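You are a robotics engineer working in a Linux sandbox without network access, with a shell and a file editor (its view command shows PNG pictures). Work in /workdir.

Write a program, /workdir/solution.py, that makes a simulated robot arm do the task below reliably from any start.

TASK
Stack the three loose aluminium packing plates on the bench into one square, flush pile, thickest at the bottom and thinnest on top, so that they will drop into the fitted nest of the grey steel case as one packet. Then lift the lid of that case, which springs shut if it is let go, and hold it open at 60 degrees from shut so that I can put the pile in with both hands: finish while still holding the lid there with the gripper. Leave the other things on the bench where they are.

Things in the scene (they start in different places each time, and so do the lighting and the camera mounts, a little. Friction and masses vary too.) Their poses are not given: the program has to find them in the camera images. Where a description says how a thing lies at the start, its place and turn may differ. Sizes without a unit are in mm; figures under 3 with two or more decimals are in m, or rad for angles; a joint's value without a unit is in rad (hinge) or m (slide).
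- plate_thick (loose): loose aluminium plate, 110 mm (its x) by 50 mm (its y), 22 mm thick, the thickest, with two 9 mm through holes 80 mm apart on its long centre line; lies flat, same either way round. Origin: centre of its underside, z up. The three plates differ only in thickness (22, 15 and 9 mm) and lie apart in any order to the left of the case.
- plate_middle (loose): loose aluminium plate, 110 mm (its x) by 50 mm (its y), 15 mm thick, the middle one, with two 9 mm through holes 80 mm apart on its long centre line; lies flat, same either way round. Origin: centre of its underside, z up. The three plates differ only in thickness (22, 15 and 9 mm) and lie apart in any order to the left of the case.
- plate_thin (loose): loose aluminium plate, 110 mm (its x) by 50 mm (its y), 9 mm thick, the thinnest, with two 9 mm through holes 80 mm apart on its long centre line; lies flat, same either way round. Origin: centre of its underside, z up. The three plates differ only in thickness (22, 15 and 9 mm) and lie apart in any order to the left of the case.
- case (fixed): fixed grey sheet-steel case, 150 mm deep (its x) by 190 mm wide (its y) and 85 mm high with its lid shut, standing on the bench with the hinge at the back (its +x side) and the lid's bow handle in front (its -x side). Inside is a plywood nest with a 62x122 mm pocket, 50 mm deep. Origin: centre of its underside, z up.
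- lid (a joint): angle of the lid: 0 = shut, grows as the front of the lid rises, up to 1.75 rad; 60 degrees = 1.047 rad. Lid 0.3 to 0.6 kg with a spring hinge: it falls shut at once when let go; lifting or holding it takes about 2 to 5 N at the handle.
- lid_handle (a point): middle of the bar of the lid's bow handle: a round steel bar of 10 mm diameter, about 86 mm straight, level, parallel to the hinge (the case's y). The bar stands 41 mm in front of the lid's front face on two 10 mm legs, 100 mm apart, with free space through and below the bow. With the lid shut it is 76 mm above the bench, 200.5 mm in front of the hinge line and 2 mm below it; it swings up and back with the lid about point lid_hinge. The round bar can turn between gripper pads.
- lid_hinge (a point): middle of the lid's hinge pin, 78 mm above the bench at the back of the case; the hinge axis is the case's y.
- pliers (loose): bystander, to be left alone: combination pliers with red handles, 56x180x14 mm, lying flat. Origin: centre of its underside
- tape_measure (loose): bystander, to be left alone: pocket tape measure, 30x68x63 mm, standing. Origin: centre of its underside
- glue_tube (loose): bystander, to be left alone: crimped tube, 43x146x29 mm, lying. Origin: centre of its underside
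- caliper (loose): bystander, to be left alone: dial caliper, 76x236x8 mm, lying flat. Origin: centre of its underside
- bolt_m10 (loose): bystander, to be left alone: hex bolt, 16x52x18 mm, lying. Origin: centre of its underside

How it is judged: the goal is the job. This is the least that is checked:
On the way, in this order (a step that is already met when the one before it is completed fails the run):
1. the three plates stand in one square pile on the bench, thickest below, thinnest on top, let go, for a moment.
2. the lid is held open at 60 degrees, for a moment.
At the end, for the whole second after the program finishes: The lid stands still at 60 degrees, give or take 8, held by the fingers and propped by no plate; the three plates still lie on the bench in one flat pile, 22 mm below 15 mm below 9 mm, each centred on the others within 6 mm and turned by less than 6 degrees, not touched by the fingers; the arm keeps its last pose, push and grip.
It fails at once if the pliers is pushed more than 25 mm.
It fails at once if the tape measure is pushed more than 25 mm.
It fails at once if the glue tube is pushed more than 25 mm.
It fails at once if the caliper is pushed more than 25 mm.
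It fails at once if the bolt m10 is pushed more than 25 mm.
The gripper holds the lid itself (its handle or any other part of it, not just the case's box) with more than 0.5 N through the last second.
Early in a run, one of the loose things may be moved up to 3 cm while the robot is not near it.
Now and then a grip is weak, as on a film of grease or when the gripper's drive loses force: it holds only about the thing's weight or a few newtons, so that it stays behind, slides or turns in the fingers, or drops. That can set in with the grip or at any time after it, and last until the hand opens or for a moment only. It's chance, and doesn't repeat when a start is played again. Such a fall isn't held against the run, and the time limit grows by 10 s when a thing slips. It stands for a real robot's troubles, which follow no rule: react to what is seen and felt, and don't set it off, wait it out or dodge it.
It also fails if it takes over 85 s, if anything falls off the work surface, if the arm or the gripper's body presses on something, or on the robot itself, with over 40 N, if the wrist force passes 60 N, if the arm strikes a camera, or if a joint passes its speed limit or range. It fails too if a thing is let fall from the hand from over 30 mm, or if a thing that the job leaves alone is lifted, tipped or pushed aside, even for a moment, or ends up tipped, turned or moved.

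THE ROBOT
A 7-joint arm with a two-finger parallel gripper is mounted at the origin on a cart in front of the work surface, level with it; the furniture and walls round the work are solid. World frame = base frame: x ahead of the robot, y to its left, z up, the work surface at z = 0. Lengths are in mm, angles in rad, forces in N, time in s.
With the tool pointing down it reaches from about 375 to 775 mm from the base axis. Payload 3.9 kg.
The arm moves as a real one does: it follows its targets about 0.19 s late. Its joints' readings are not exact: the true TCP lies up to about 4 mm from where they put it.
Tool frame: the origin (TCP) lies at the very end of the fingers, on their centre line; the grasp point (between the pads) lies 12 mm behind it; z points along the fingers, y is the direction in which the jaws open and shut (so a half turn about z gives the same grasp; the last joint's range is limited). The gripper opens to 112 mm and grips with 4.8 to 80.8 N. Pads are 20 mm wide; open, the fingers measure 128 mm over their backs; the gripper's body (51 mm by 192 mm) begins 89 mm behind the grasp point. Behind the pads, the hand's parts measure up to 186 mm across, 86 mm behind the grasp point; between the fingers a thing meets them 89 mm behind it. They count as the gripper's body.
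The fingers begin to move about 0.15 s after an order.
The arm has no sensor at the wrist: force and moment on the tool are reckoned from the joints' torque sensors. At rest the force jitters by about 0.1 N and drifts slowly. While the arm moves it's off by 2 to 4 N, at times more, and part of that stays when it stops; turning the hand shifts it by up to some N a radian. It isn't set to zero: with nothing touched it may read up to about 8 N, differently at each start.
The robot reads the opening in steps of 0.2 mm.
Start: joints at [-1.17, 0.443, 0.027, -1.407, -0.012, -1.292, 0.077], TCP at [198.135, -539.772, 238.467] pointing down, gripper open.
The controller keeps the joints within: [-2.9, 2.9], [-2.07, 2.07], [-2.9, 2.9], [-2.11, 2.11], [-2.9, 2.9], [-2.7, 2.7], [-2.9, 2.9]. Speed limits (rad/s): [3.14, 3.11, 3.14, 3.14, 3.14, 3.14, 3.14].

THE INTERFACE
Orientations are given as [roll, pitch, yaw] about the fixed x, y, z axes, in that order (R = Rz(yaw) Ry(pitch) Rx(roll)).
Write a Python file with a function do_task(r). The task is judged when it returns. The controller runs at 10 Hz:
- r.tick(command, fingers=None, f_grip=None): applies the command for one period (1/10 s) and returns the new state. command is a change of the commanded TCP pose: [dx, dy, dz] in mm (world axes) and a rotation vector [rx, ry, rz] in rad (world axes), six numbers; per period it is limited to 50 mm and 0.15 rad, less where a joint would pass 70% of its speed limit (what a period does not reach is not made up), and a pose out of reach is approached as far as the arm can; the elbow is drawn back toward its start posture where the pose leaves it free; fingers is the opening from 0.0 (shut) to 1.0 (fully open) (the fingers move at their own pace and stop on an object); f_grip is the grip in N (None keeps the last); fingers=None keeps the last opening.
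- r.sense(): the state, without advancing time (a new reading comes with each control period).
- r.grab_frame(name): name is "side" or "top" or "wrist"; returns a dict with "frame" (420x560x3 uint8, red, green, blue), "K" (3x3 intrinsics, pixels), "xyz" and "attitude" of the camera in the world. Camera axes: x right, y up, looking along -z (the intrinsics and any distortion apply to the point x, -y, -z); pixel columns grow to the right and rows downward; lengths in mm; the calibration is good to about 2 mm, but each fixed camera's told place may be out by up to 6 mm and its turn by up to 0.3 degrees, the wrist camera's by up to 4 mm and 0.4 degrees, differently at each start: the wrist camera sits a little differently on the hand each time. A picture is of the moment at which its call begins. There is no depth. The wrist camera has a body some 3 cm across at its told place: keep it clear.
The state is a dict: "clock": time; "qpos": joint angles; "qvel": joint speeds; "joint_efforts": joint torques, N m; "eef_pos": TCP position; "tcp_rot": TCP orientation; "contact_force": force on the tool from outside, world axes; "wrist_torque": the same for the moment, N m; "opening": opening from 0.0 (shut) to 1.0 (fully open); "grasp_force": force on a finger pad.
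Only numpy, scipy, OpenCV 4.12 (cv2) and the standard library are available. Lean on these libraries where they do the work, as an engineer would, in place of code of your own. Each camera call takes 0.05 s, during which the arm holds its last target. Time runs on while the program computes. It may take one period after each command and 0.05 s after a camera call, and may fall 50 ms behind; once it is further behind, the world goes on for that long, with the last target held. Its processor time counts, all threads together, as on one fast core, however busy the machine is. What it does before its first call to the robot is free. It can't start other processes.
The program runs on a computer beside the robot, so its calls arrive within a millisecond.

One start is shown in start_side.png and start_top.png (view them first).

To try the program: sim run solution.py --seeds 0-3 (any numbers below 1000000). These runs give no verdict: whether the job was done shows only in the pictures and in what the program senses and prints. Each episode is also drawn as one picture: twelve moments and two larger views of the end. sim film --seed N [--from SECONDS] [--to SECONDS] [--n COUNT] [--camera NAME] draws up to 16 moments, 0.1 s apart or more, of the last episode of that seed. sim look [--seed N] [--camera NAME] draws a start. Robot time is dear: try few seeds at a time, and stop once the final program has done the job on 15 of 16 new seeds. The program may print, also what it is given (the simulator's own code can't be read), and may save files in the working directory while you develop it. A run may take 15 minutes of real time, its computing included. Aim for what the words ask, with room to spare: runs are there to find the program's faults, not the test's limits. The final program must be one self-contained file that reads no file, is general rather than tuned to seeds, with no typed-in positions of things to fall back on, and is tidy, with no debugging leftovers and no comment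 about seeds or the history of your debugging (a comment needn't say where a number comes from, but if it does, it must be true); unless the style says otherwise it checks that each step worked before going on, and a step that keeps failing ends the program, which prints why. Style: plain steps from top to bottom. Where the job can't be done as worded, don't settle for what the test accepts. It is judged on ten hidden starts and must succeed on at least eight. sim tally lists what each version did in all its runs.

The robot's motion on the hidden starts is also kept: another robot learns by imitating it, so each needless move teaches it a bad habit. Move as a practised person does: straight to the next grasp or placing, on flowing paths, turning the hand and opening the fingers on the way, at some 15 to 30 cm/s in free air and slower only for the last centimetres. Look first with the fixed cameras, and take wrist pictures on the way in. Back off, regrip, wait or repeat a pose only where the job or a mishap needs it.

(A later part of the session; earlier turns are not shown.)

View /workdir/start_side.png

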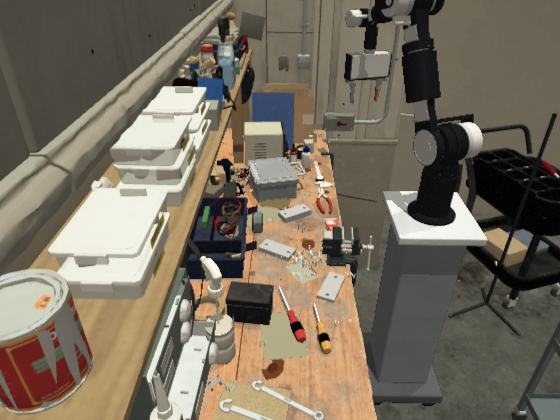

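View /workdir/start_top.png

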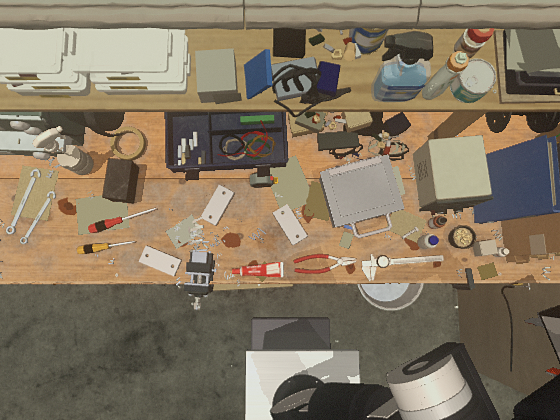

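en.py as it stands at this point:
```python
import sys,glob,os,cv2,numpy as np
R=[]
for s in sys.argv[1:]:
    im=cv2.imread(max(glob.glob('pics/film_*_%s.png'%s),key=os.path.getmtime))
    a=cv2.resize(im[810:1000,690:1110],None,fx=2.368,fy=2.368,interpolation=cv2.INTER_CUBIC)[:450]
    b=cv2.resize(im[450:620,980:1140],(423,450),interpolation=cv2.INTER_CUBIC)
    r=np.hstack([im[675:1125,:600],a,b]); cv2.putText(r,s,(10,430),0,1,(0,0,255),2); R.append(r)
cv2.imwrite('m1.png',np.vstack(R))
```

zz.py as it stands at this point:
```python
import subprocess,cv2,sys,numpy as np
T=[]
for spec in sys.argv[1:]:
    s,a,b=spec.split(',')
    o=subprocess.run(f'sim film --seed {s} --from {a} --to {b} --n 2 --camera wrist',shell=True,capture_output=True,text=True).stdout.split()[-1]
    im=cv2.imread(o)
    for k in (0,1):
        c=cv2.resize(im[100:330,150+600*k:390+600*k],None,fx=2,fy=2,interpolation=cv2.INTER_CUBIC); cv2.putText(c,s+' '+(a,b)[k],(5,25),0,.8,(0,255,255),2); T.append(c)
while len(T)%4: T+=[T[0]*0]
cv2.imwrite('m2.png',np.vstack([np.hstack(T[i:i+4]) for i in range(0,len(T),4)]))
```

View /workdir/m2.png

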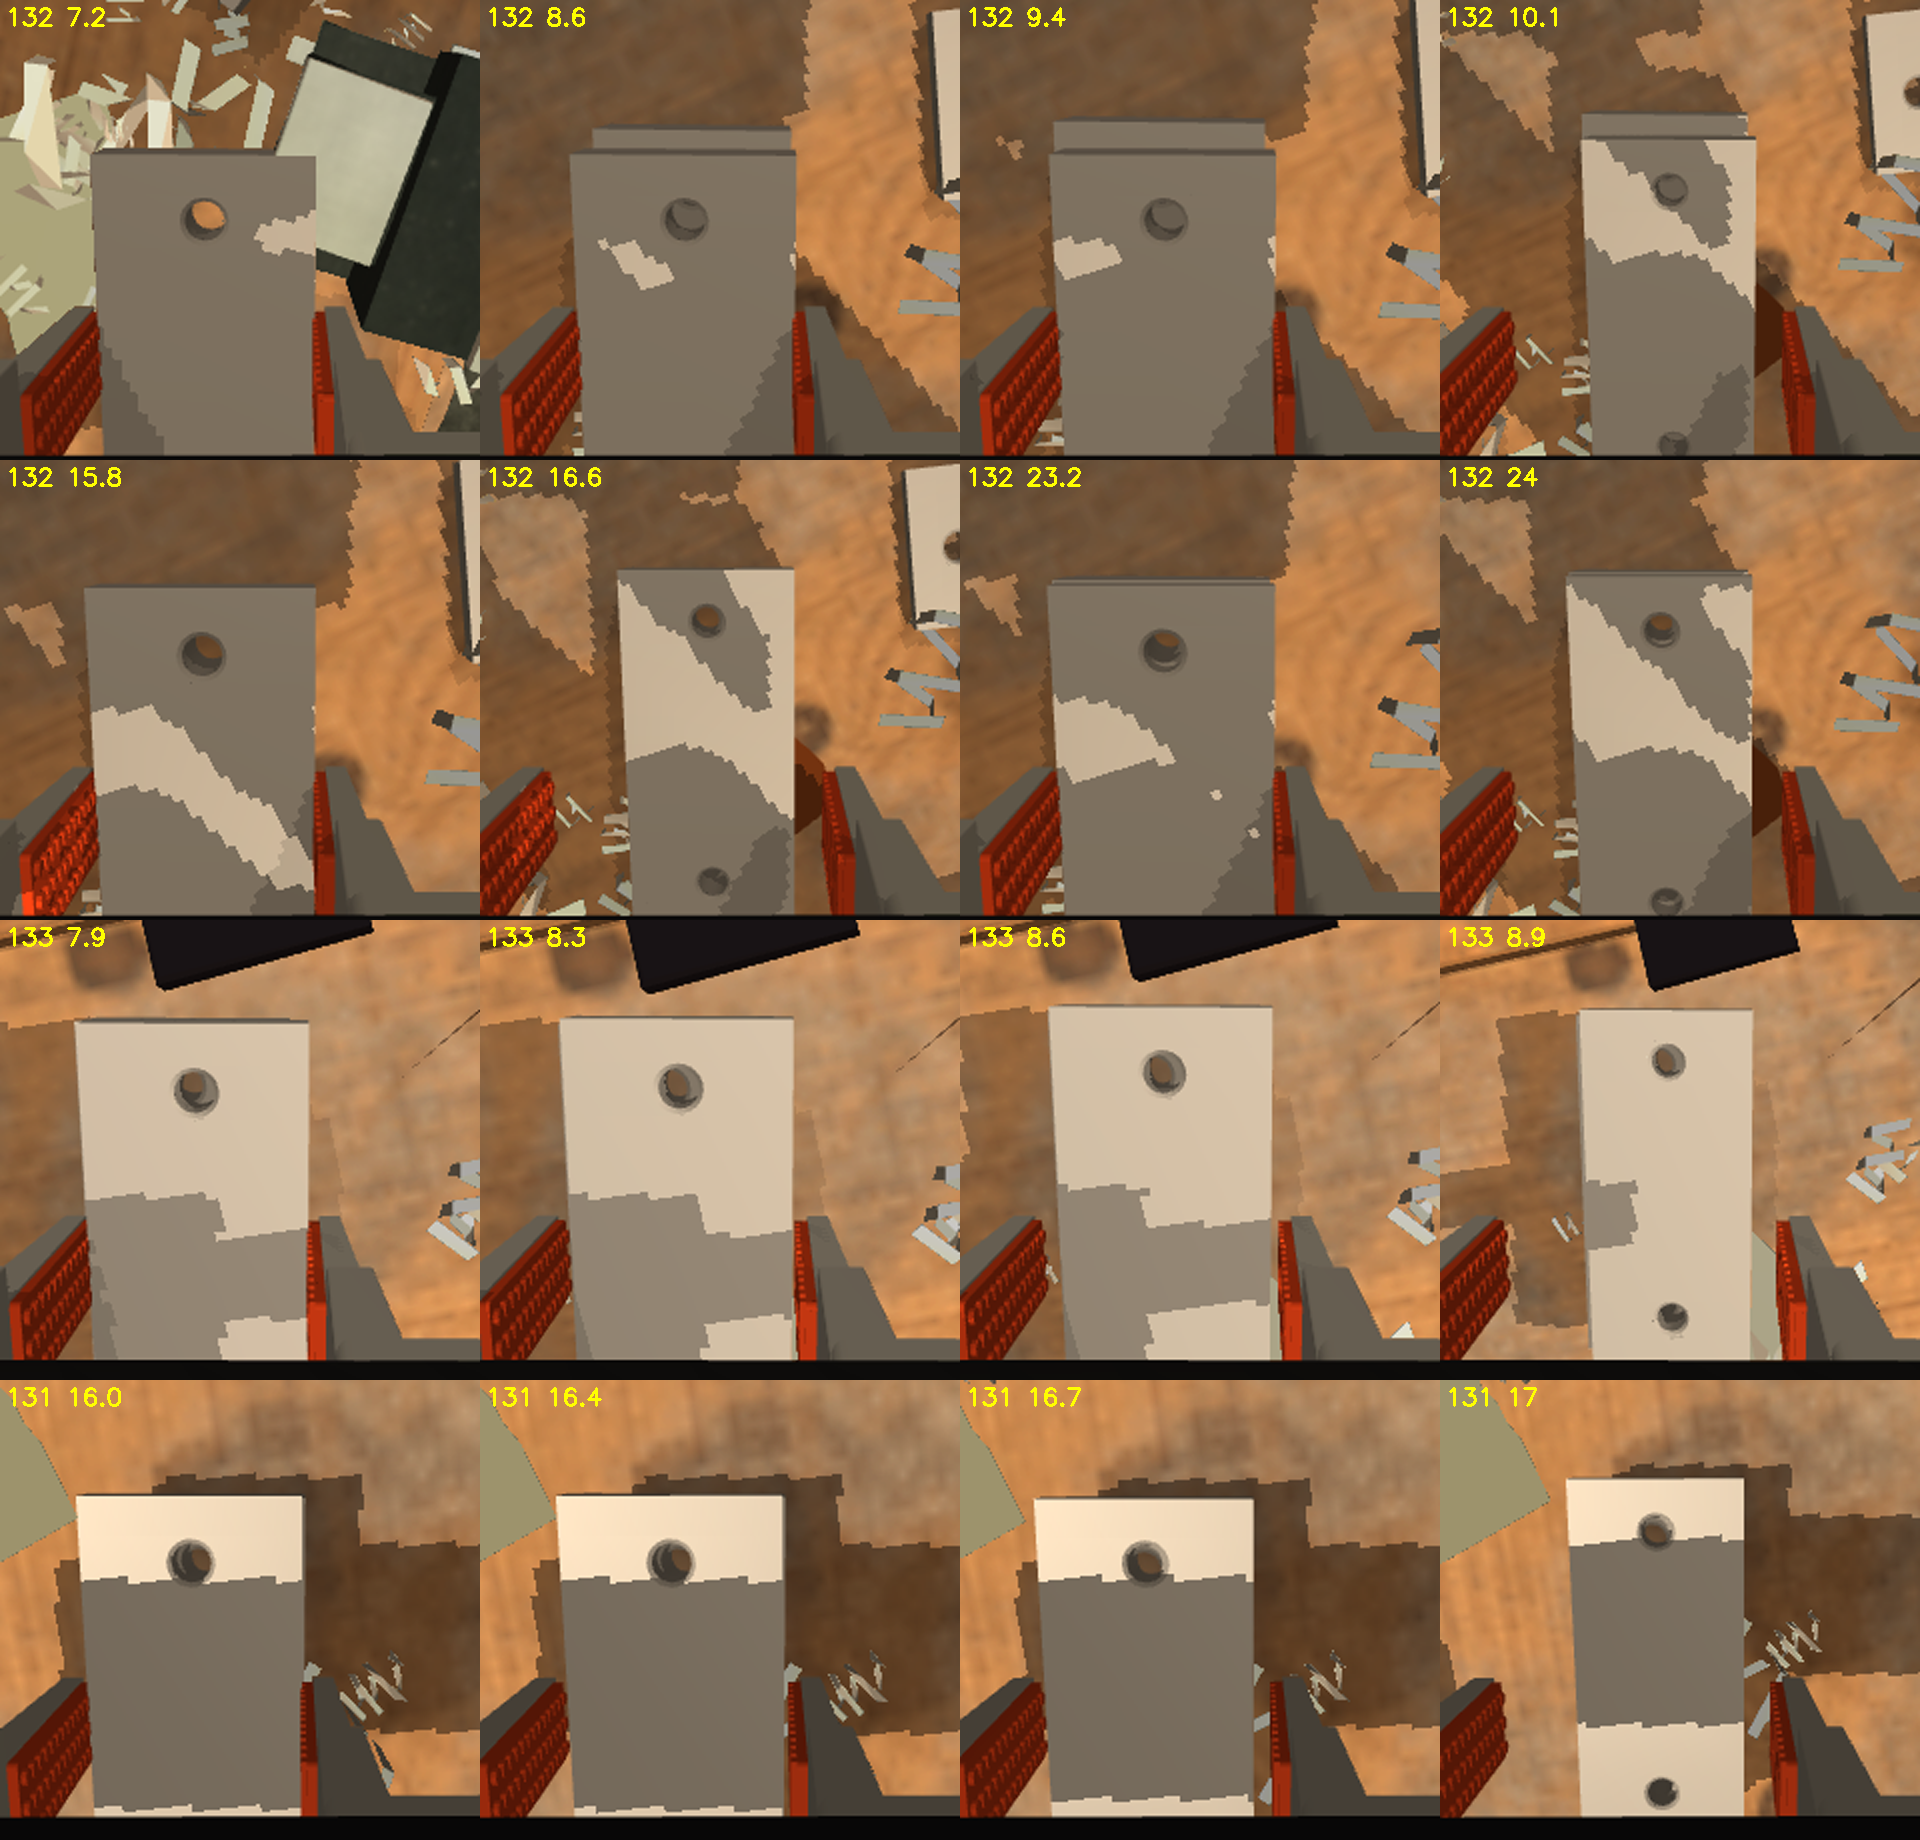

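```bash
cd /workdir && sim run solution.py --seeds 134-137 | grep -v drawn; python en.py 134 135 136 137
```

View /workdir/m1.png

```text
seed 134: ran (23.41 s, 0.06 s of it while the program computed)
  peaks (forces smoothed over 0.04 s; joint_speed as a share of its limit): {'wrist_N': 20.05, 'joint_speed': 0.32}
  printed:
      9.6 s: middle plate lies 1.1 mm and 0.2 degrees off the thick one
     16.0 s: thin plate lies 1.7 mm and 0.2 degrees off the middle one
     22.1 s: the pile is made and the lid is held open
seed 135: ran (25.61 s, 0.31 s of it while the program computed)
  peaks (forces smoothed over 0.04 s; joint_speed as a share of its limit): {'wrist_N': 23.45, 'joint_speed': 0.43}
  printed:
      9.9 s: middle plate lies 1.0 mm and 0.2 degrees off the thick one
     17.1 s: thin plate lies 0.6 mm and 0.0 degrees off the middle one
     24.3 s: the pile is made and the lid is held open
seed 136: ran (22.03 s, 0.28 s of it while the program computed)
  peaks (forces smoothed over 0.04 s; joint_speed as a share of its limit): {'wrist_N': 28.13, 'joint_speed': 0.37}
  printed:
      7.8 s: middle plate lies 1.9 mm and 0.1 degrees off the thick one
     14.6 s: thin plate lies 0.4 mm and 0.2 degrees off the middle one
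     20.7 s: the pile is made and the lid is held open
seed 137: ran (25.72 s, 0.22 s of it while the program computed)
  peaks (forces smoothed over 0.04 s; joint_speed as a share of its limit): {'wrist_N': 24.35, 'joint_speed': 0.37}
  printed:
      9.5 s: middle plate lies 1.4 mm and 0.1 degrees off the thick one
     17.5 s: thin plate lies 1.1 mm and 0.0 degrees off the middle one
     24.4 s: the pile is made and the lid is held open
4 run
```

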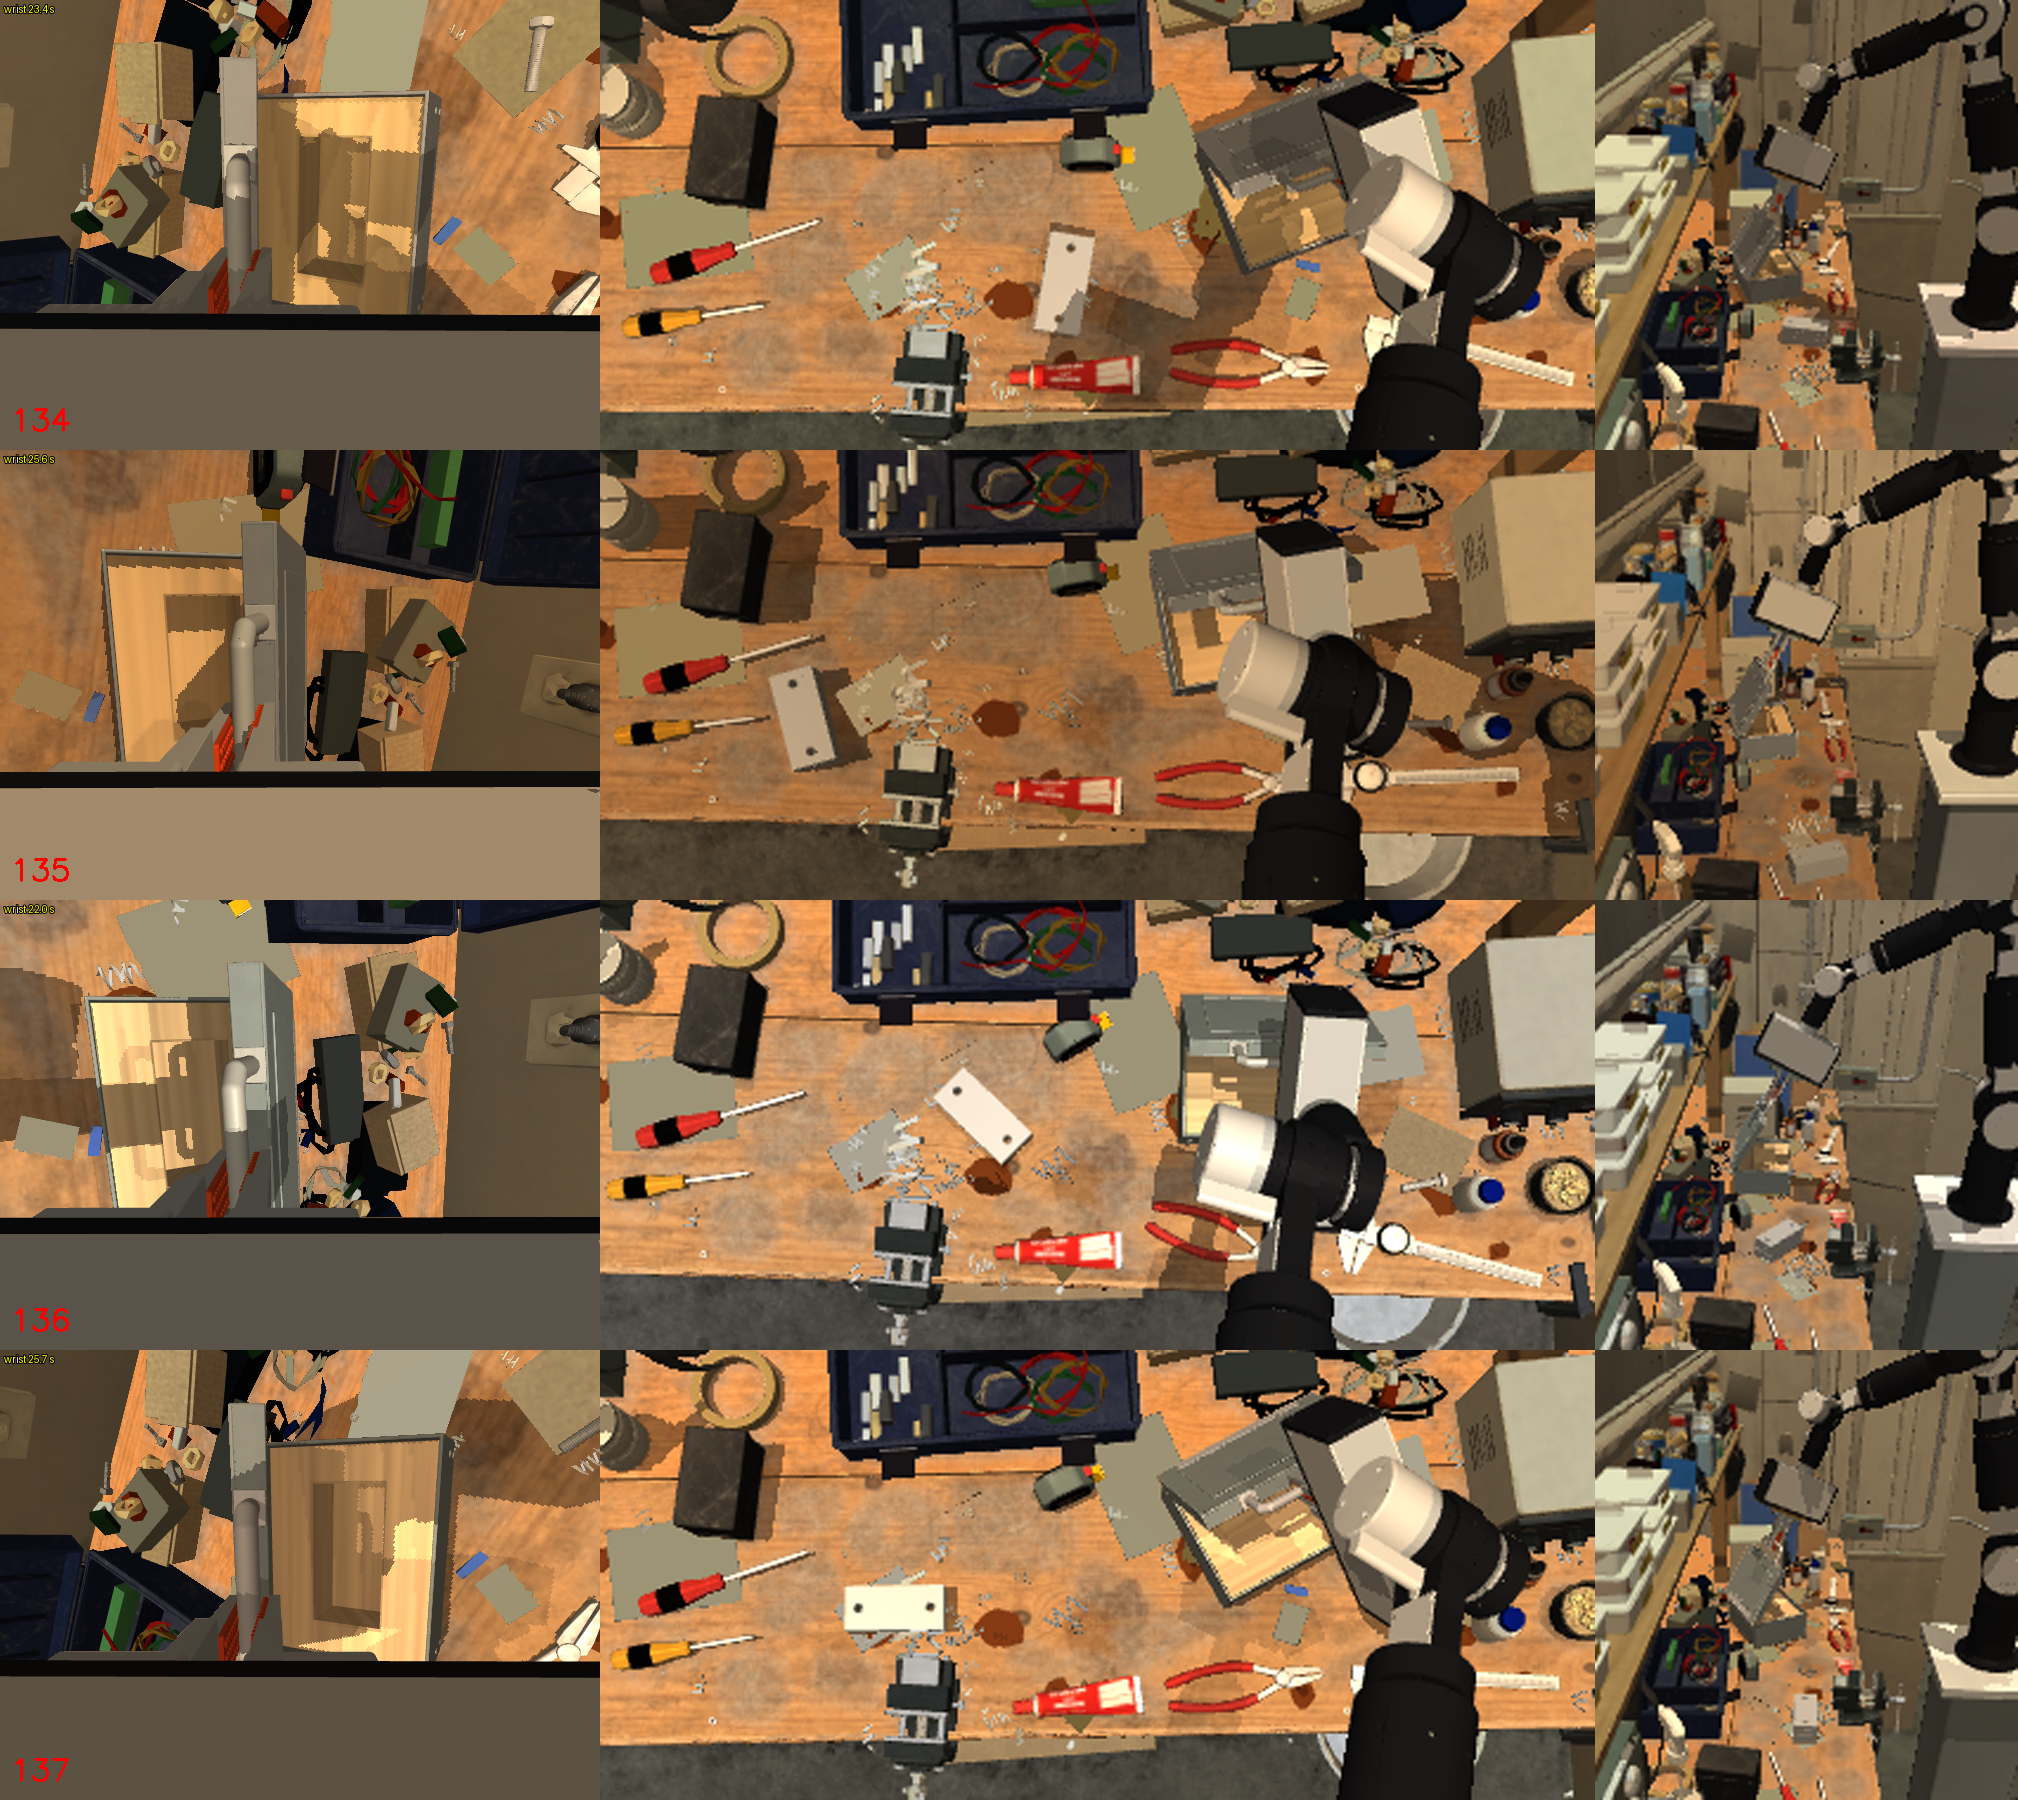

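```bash
cd /workdir && sim run solution.py --seeds 138-141 | grep -v drawn; python en.py 138 139 140 141
```

View /workdir/m1.png

```text
seed 138: ran (24.76 s, 0.21 s of it while the program computed)
  peaks (forces smoothed over 0.04 s; joint_speed as a share of its limit): {'wrist_N': 17.74, 'joint_speed': 0.29}
  printed:
     10.1 s: middle plate lies 0.0 mm and 0.6 degrees off the thick one
     16.7 s: thin plate lies 1.1 mm and 0.1 degrees off the middle one
     23.5 s: the pile is made and the lid is held open
seed 139: ran (24.26 s, 0.11 s of it while the program computed)
  peaks (forces smoothed over 0.04 s; joint_speed as a share of its limit): {'wrist_N': 16.38, 'joint_speed': 0.2}
  printed:
      9.0 s: middle plate lies 2.1 mm and 0.1 degrees off the thick one
     15.6 s: thin plate lies 1.0 mm and 0.2 degrees off the middle one
     23.0 s: the pile is made and the lid is held open
seed 140: ran (24.29 s, 0.24 s of it while the program computed)
  peaks (forces smoothed over 0.04 s; joint_speed as a share of its limit): {'wrist_N': 22.18, 'joint_speed': 0.26}
  printed:
      9.4 s: middle plate lies 2.9 mm and 0.4 degrees off the thick one
     16.6 s: thin plate lies 1.5 mm and 0.3 degrees off the middle one
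     23.0 s: the pile is made and the lid is held open
seed 141: ran (26.68 s, 0.33 s of it while the program computed)
  peaks (forces smoothed over 0.04 s; joint_speed as a share of its limit): {'wrist_N': 23.26, 'joint_speed': 0.23}
  printed:
      9.2 s: middle plate lies 0.3 mm and 0.2 degrees off the thick one
     18.4 s: thin plate lies 0.5 mm and 0.4 degrees off the middle one
     25.4 s: the pile is made and the lid is held open
4 run
```

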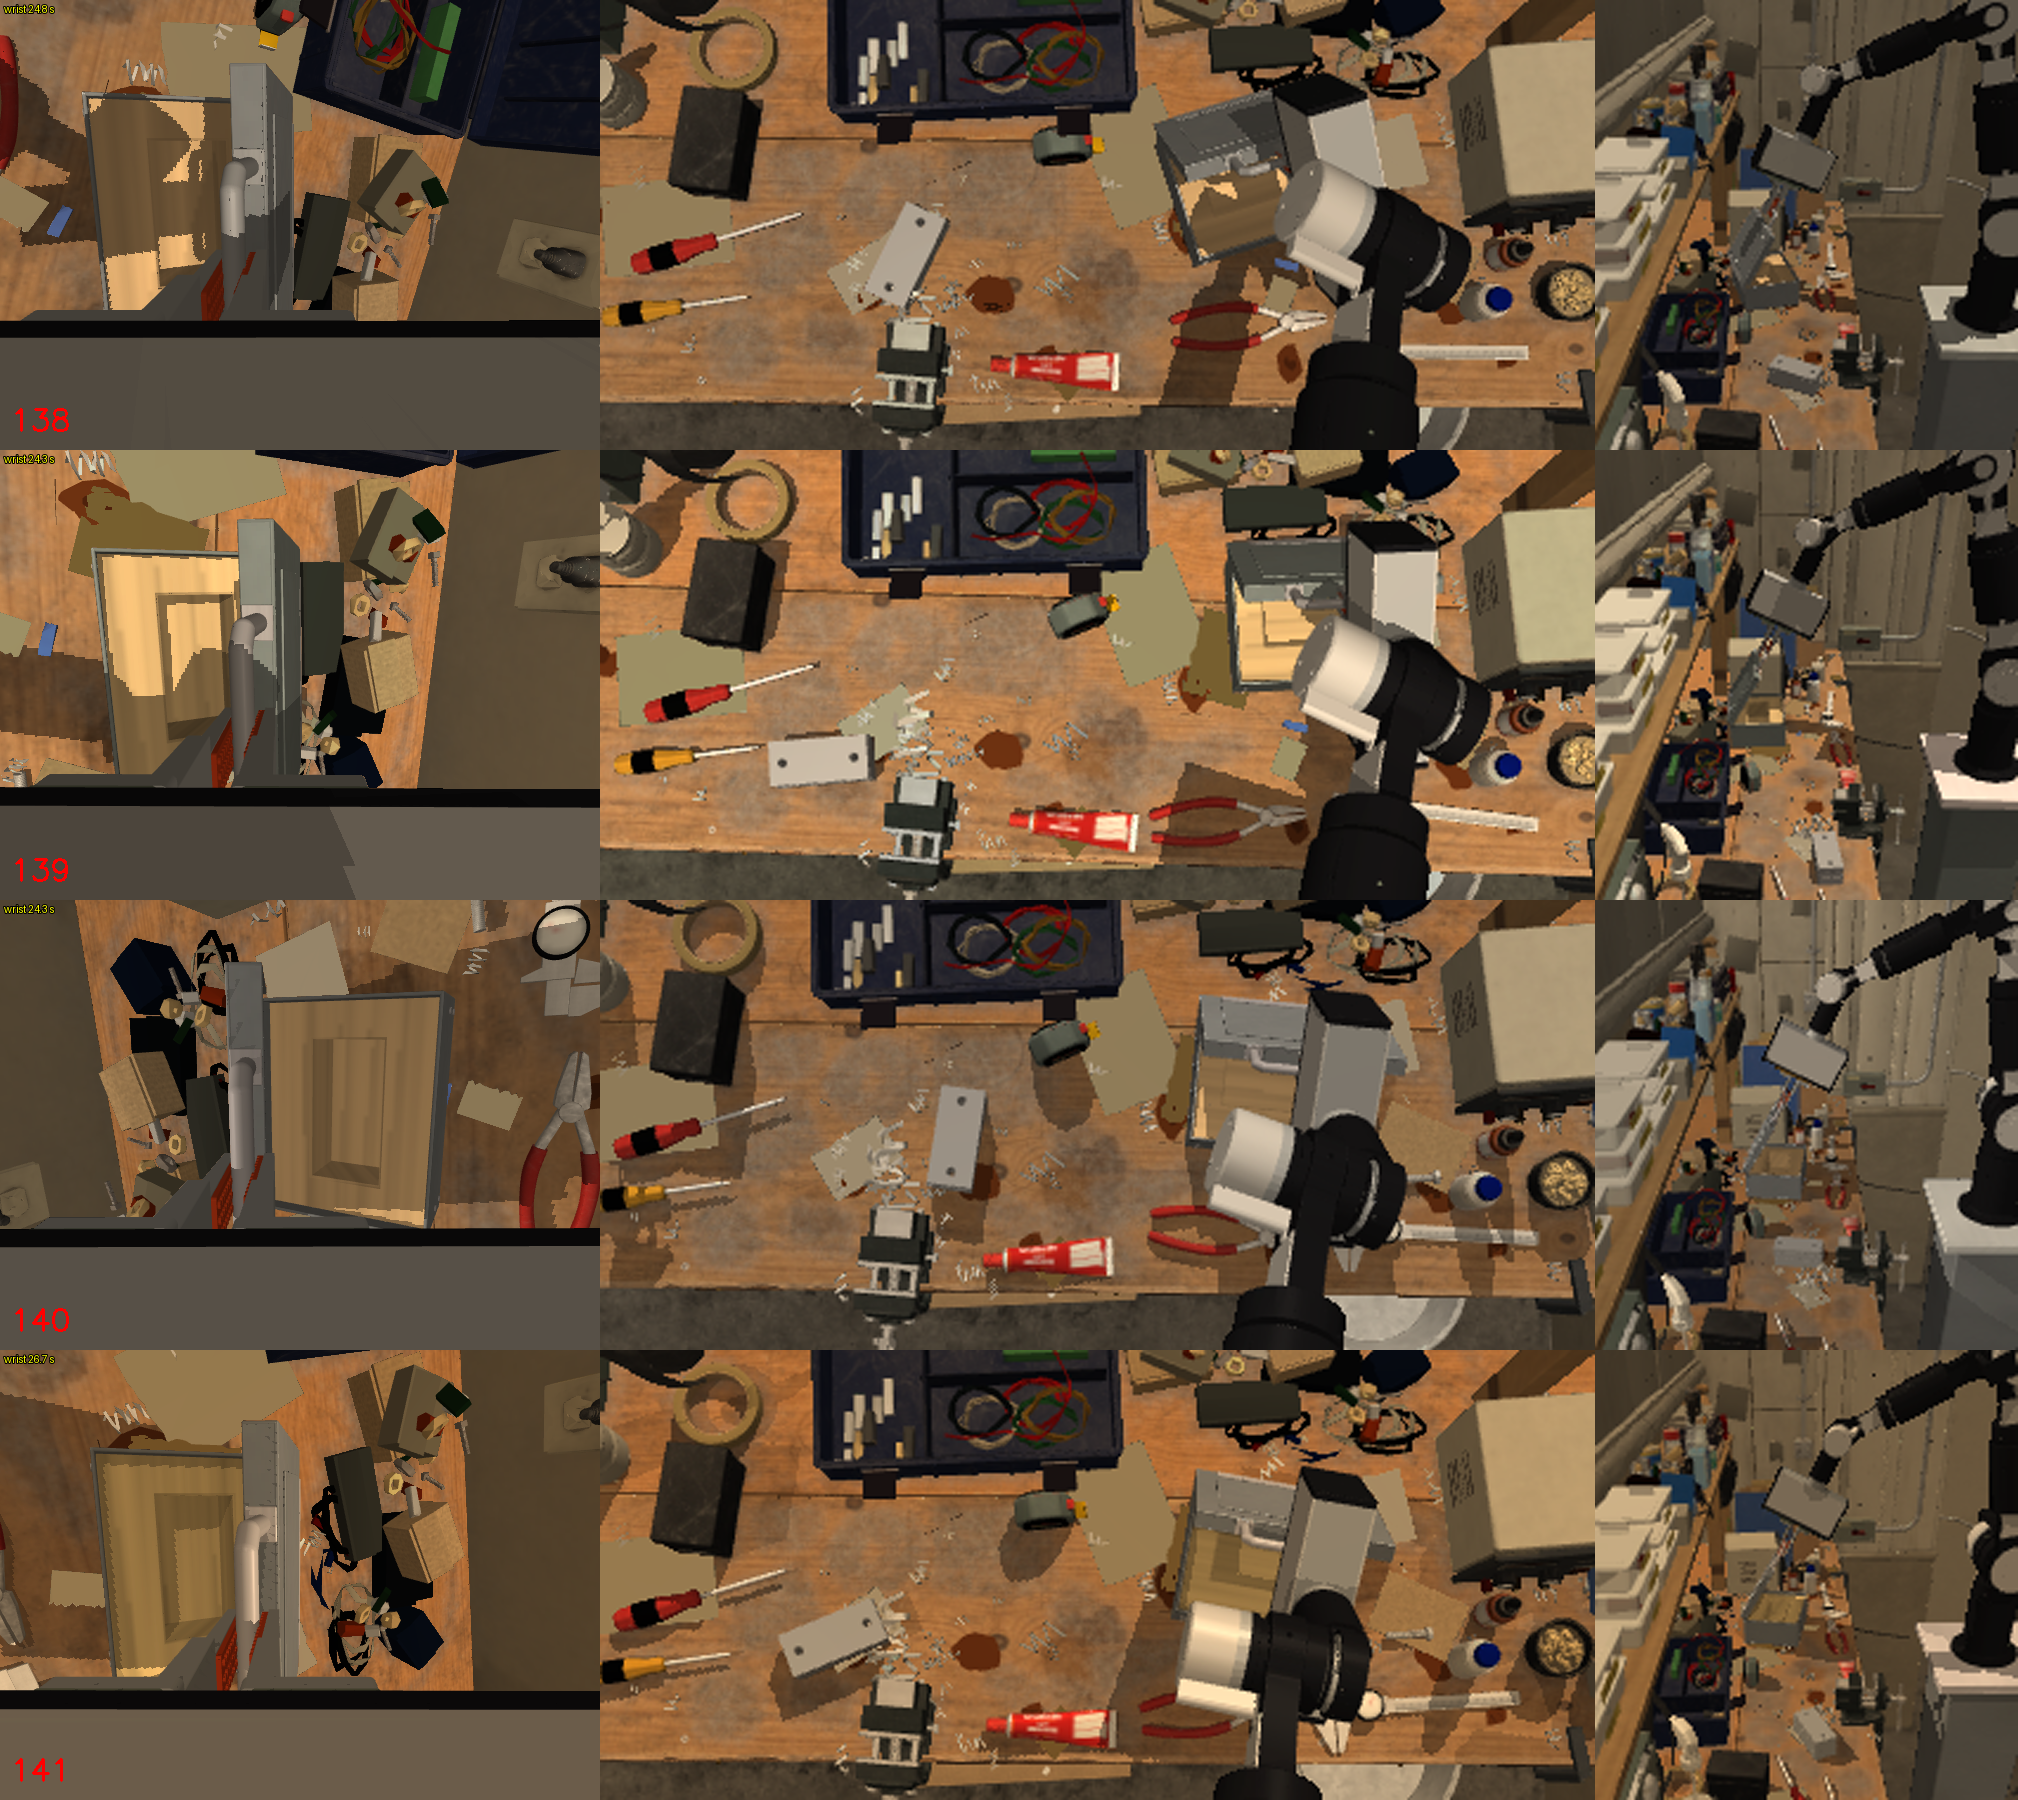

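```bash
cd /workdir && sim run solution.py --seeds 142-145 | grep -v drawn; python en.py 142 143 144 145; sim tally | tail -14; md5sum solution.py
```

View /workdir/m1.png

```text
seed 142: ran (37.93 s, 0.33 s of it while the program computed)
  peaks (forces smoothed over 0.04 s; joint_speed as a share of its limit): {'wrist_N': 22.56, 'joint_speed': 0.29}
  printed:
      9.7 s: middle plate lies 2.2 mm and 0.2 degrees off the thick one
     16.8 s: thin plate lies 4.7 mm and 0.1 degrees off the middle one
     23.5 s: thin plate lies 3.5 mm and 0.0 degrees off the middle one
     29.9 s: thin plate lies 2.5 mm and 0.3 degrees off the middle one
     36.6 s: the pile is made and the lid is held open
seed 143: ran (24.44 s, 0.19 s of it while the program computed)
  peaks (forces smoothed over 0.04 s; joint_speed as a share of its limit): {'wrist_N': 19.68, 'joint_speed': 0.39}
  printed:
      9.2 s: middle plate lies 2.7 mm and 0.6 degrees off the thick one
     16.4 s: thin plate lies 0.5 mm and 0.2 degrees off the middle one
     23.1 s: the pile is made and the lid is held open
seed 144: ran (24.19 s, 0.29 s of it while the program computed)
  peaks (forces smoothed over 0.04 s; joint_speed as a share of its limit): {'wrist_N': 17.89, 'joint_speed': 0.39}
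  printed:
      9.2 s: middle plate lies 0.7 mm and 0.3 degrees off the thick one
     15.8 s: thin plate lies 0.6 mm and 0.4 degrees off the middle one
     22.9 s: the pile is made and the lid is held open
seed 145: ran (23.81 s, 0.31 s of it while the program computed)
  peaks (forces smoothed over 0.04 s; joint_speed as a share of its limit): {'wrist_N': 14.27, 'joint_speed': 0.4}
  printed:
      9.9 s: middle plate lies 1.3 mm and 0.1 degrees off the thick one
     15.8 s: thin plate lies 0.7 mm and 0.0 degrees off the middle one
     22.5 s: the pile is made and the lid is held open
4 run
versions 1-19: 76 runs
version 20, dev.py: 2 runs, on seeds 100,102; peak wrist force 30 N, highest fall 0 mm, largest shift of a thing to be left alone 0 mm
version 21, dev.py: 3 runs, on seeds 102,104-105; peak wrist force 30 N, highest fall 0 mm, largest shift of a thing to be left alone 0 mm
version 22, dev.py: 4 runs, on seeds 105-108; peak wrist force 23 N, highest fall 0 mm, largest shift of a thing to be left alone 1 mm
version 23, dev.py: 1 runs, on seeds 107; peak wrist force 21 N, highest fall 0 mm, largest shift of a thing to be left alone 0 mm
version 24, dev.py: 1 runs, on seeds 107; peak wrist force 21 N, highest fall 0 mm, largest shift of a thing to be left alone 0 mm
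version 25, solution.py: 12 runs, on seeds 110-121; peak wrist force 27 N, highest fall 0 mm, largest shift of a thing to be left alone 1 mm
version 26, dev2.py: 1 runs, on seeds 121; peak wrist force 16 N, highest fall 0 mm, largest shift of a thing to be left alone 0 mm
version 27, dev3.py: 1 runs, on seeds 121; peak wrist force 12 N, highest fall 0 mm, largest shift of a thing to be left alone 0 mm
version 28, dev2.py: 1 runs, on seeds 121; peak wrist force 29 N, highest fall 0 mm, largest shift of a thing to be left alone 0 mm
version 29, dev2.py: 1 runs, on seeds 121; peak wrist force 26 N, highest fall 0 mm, largest shift of a thing to be left alone 0 mm
version 30, dev2.py: 1 runs, on seeds 105; peak wrist force 23 N, highest fall 0 mm, largest shift of a thing to be left alone 0 mm
version 31, solution.py as it stands: 16 runs, on seeds 130-145; peak wrist force 32 N, highest fall 0 mm, largest shift of a thing to be left alone 1 mm
91e647ea00a4893c3ea3ed35c8c2a98f  solution.py
```

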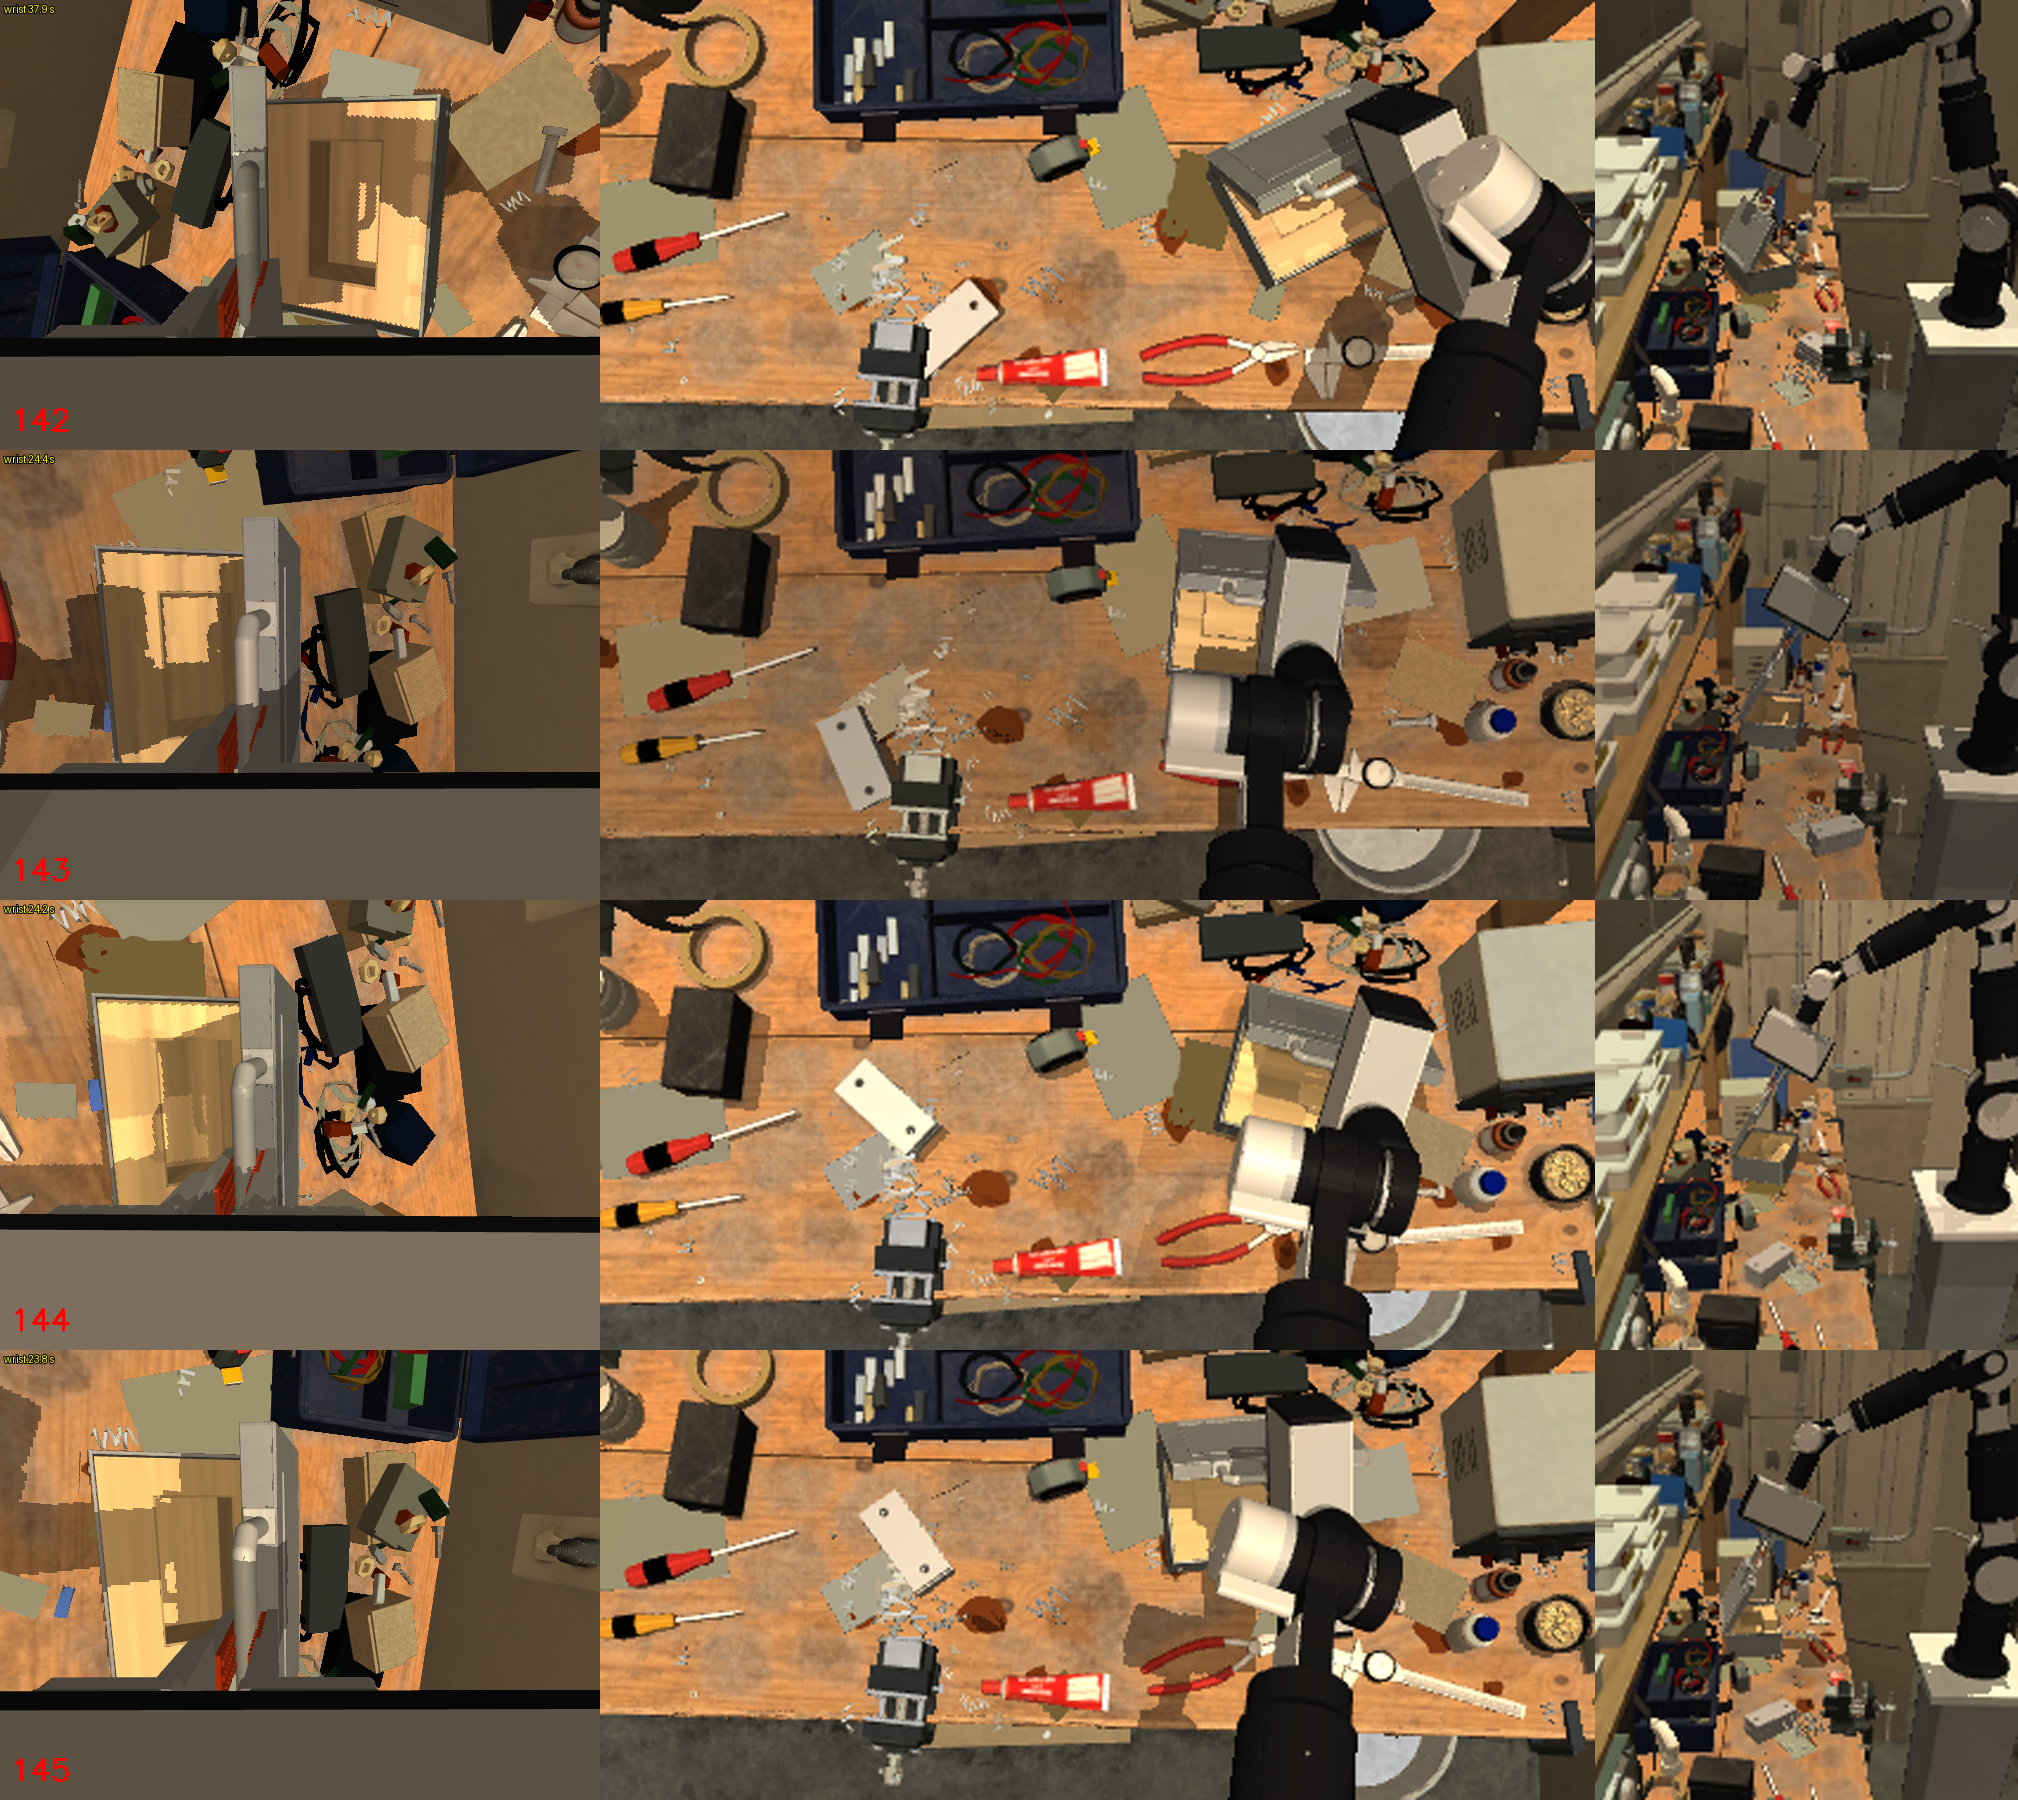

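```bash
cd /workdir && python zz.py 142,9.7,10.2 142,16.0,16.9 142,20.3,20.8 142,22.7,23.5 142,29.1,29.9 142,30.3,30.6
```

View /workdir/m2.png

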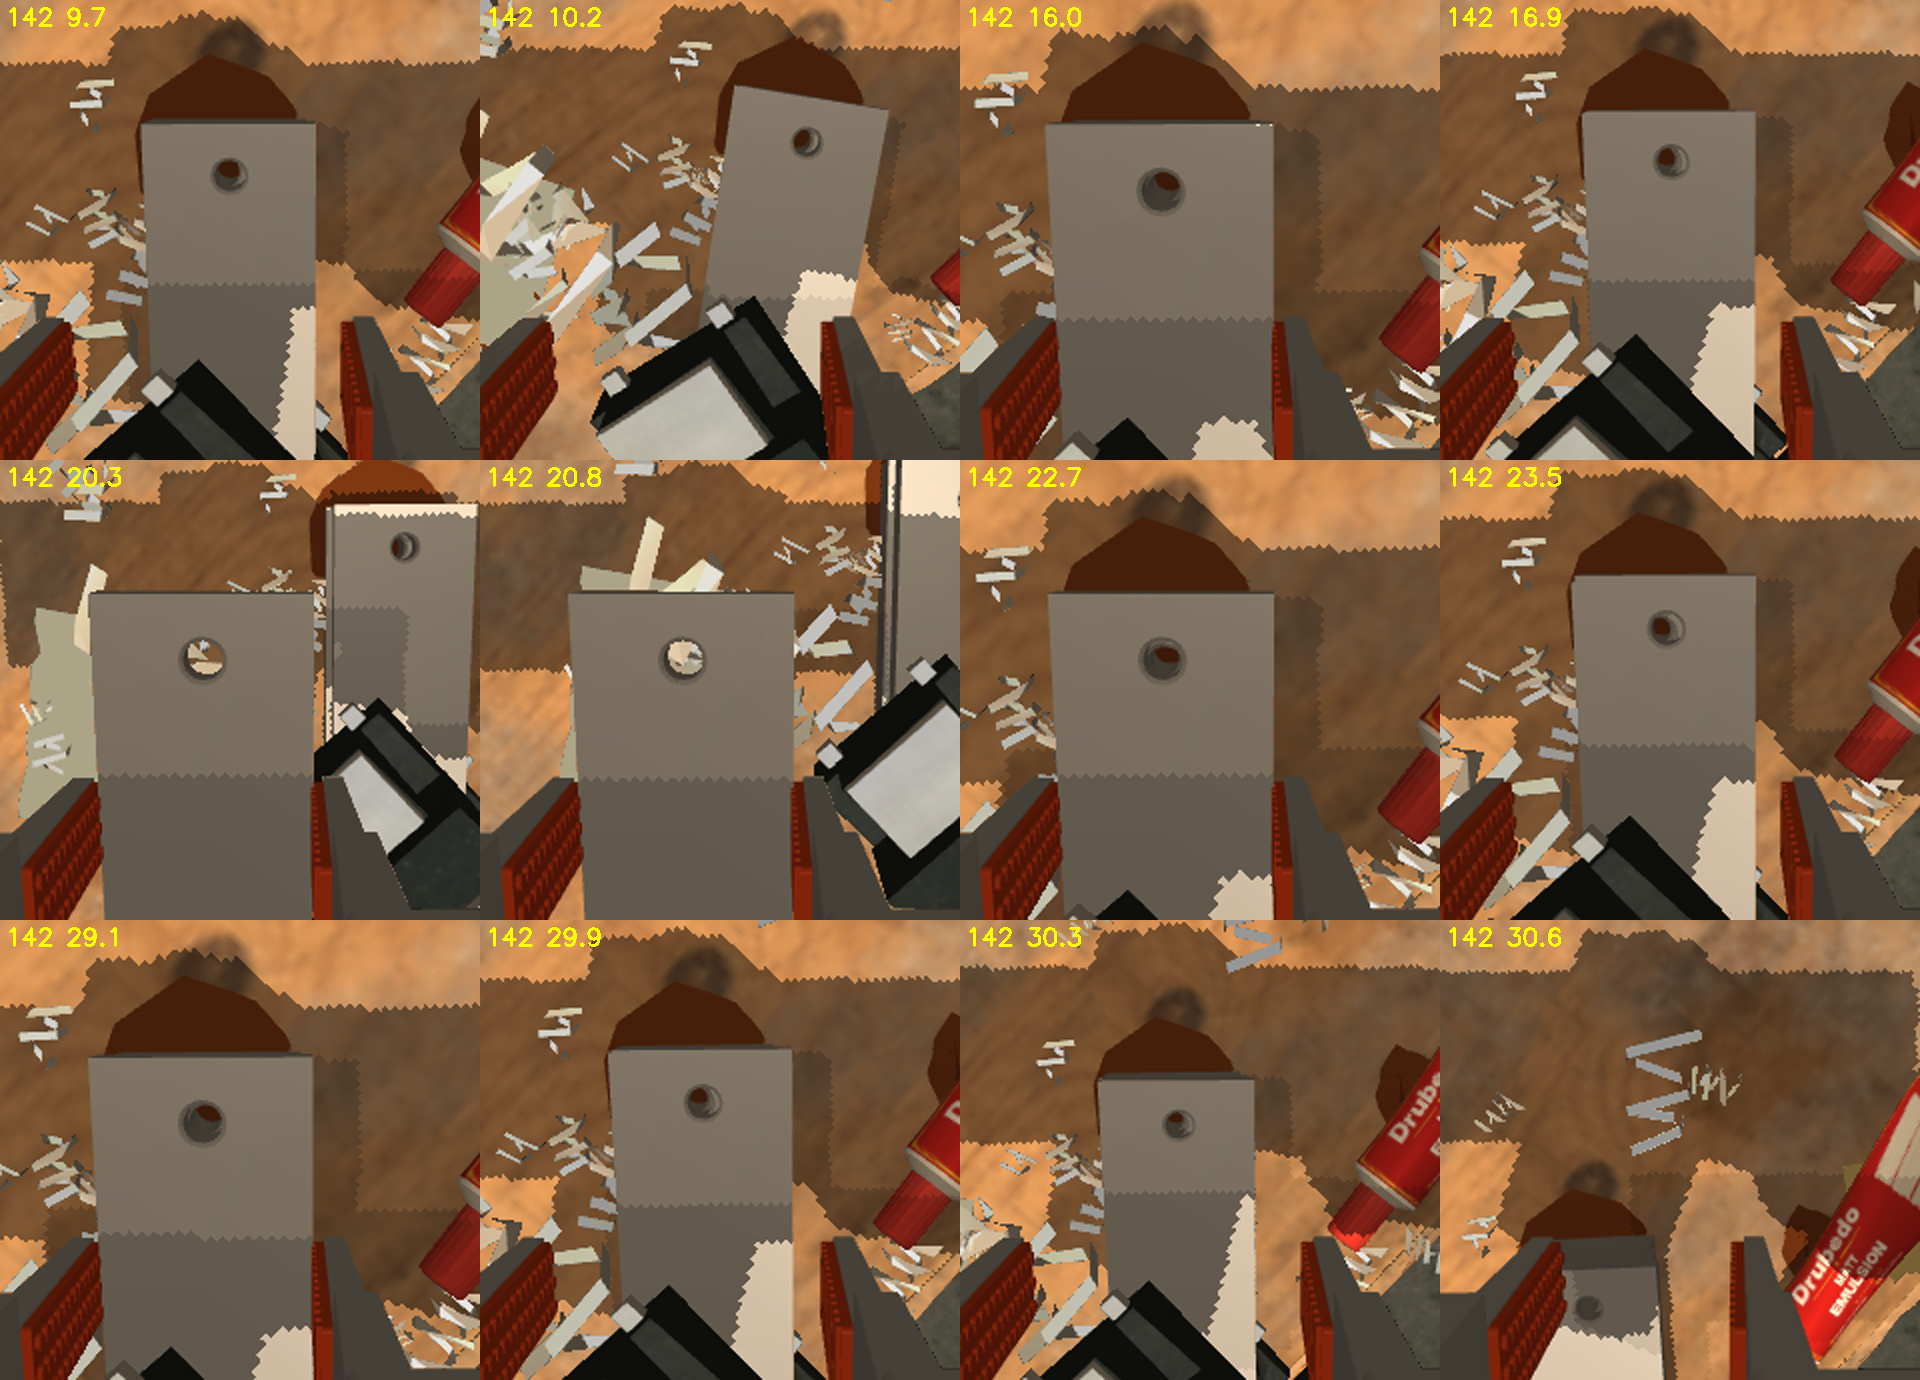

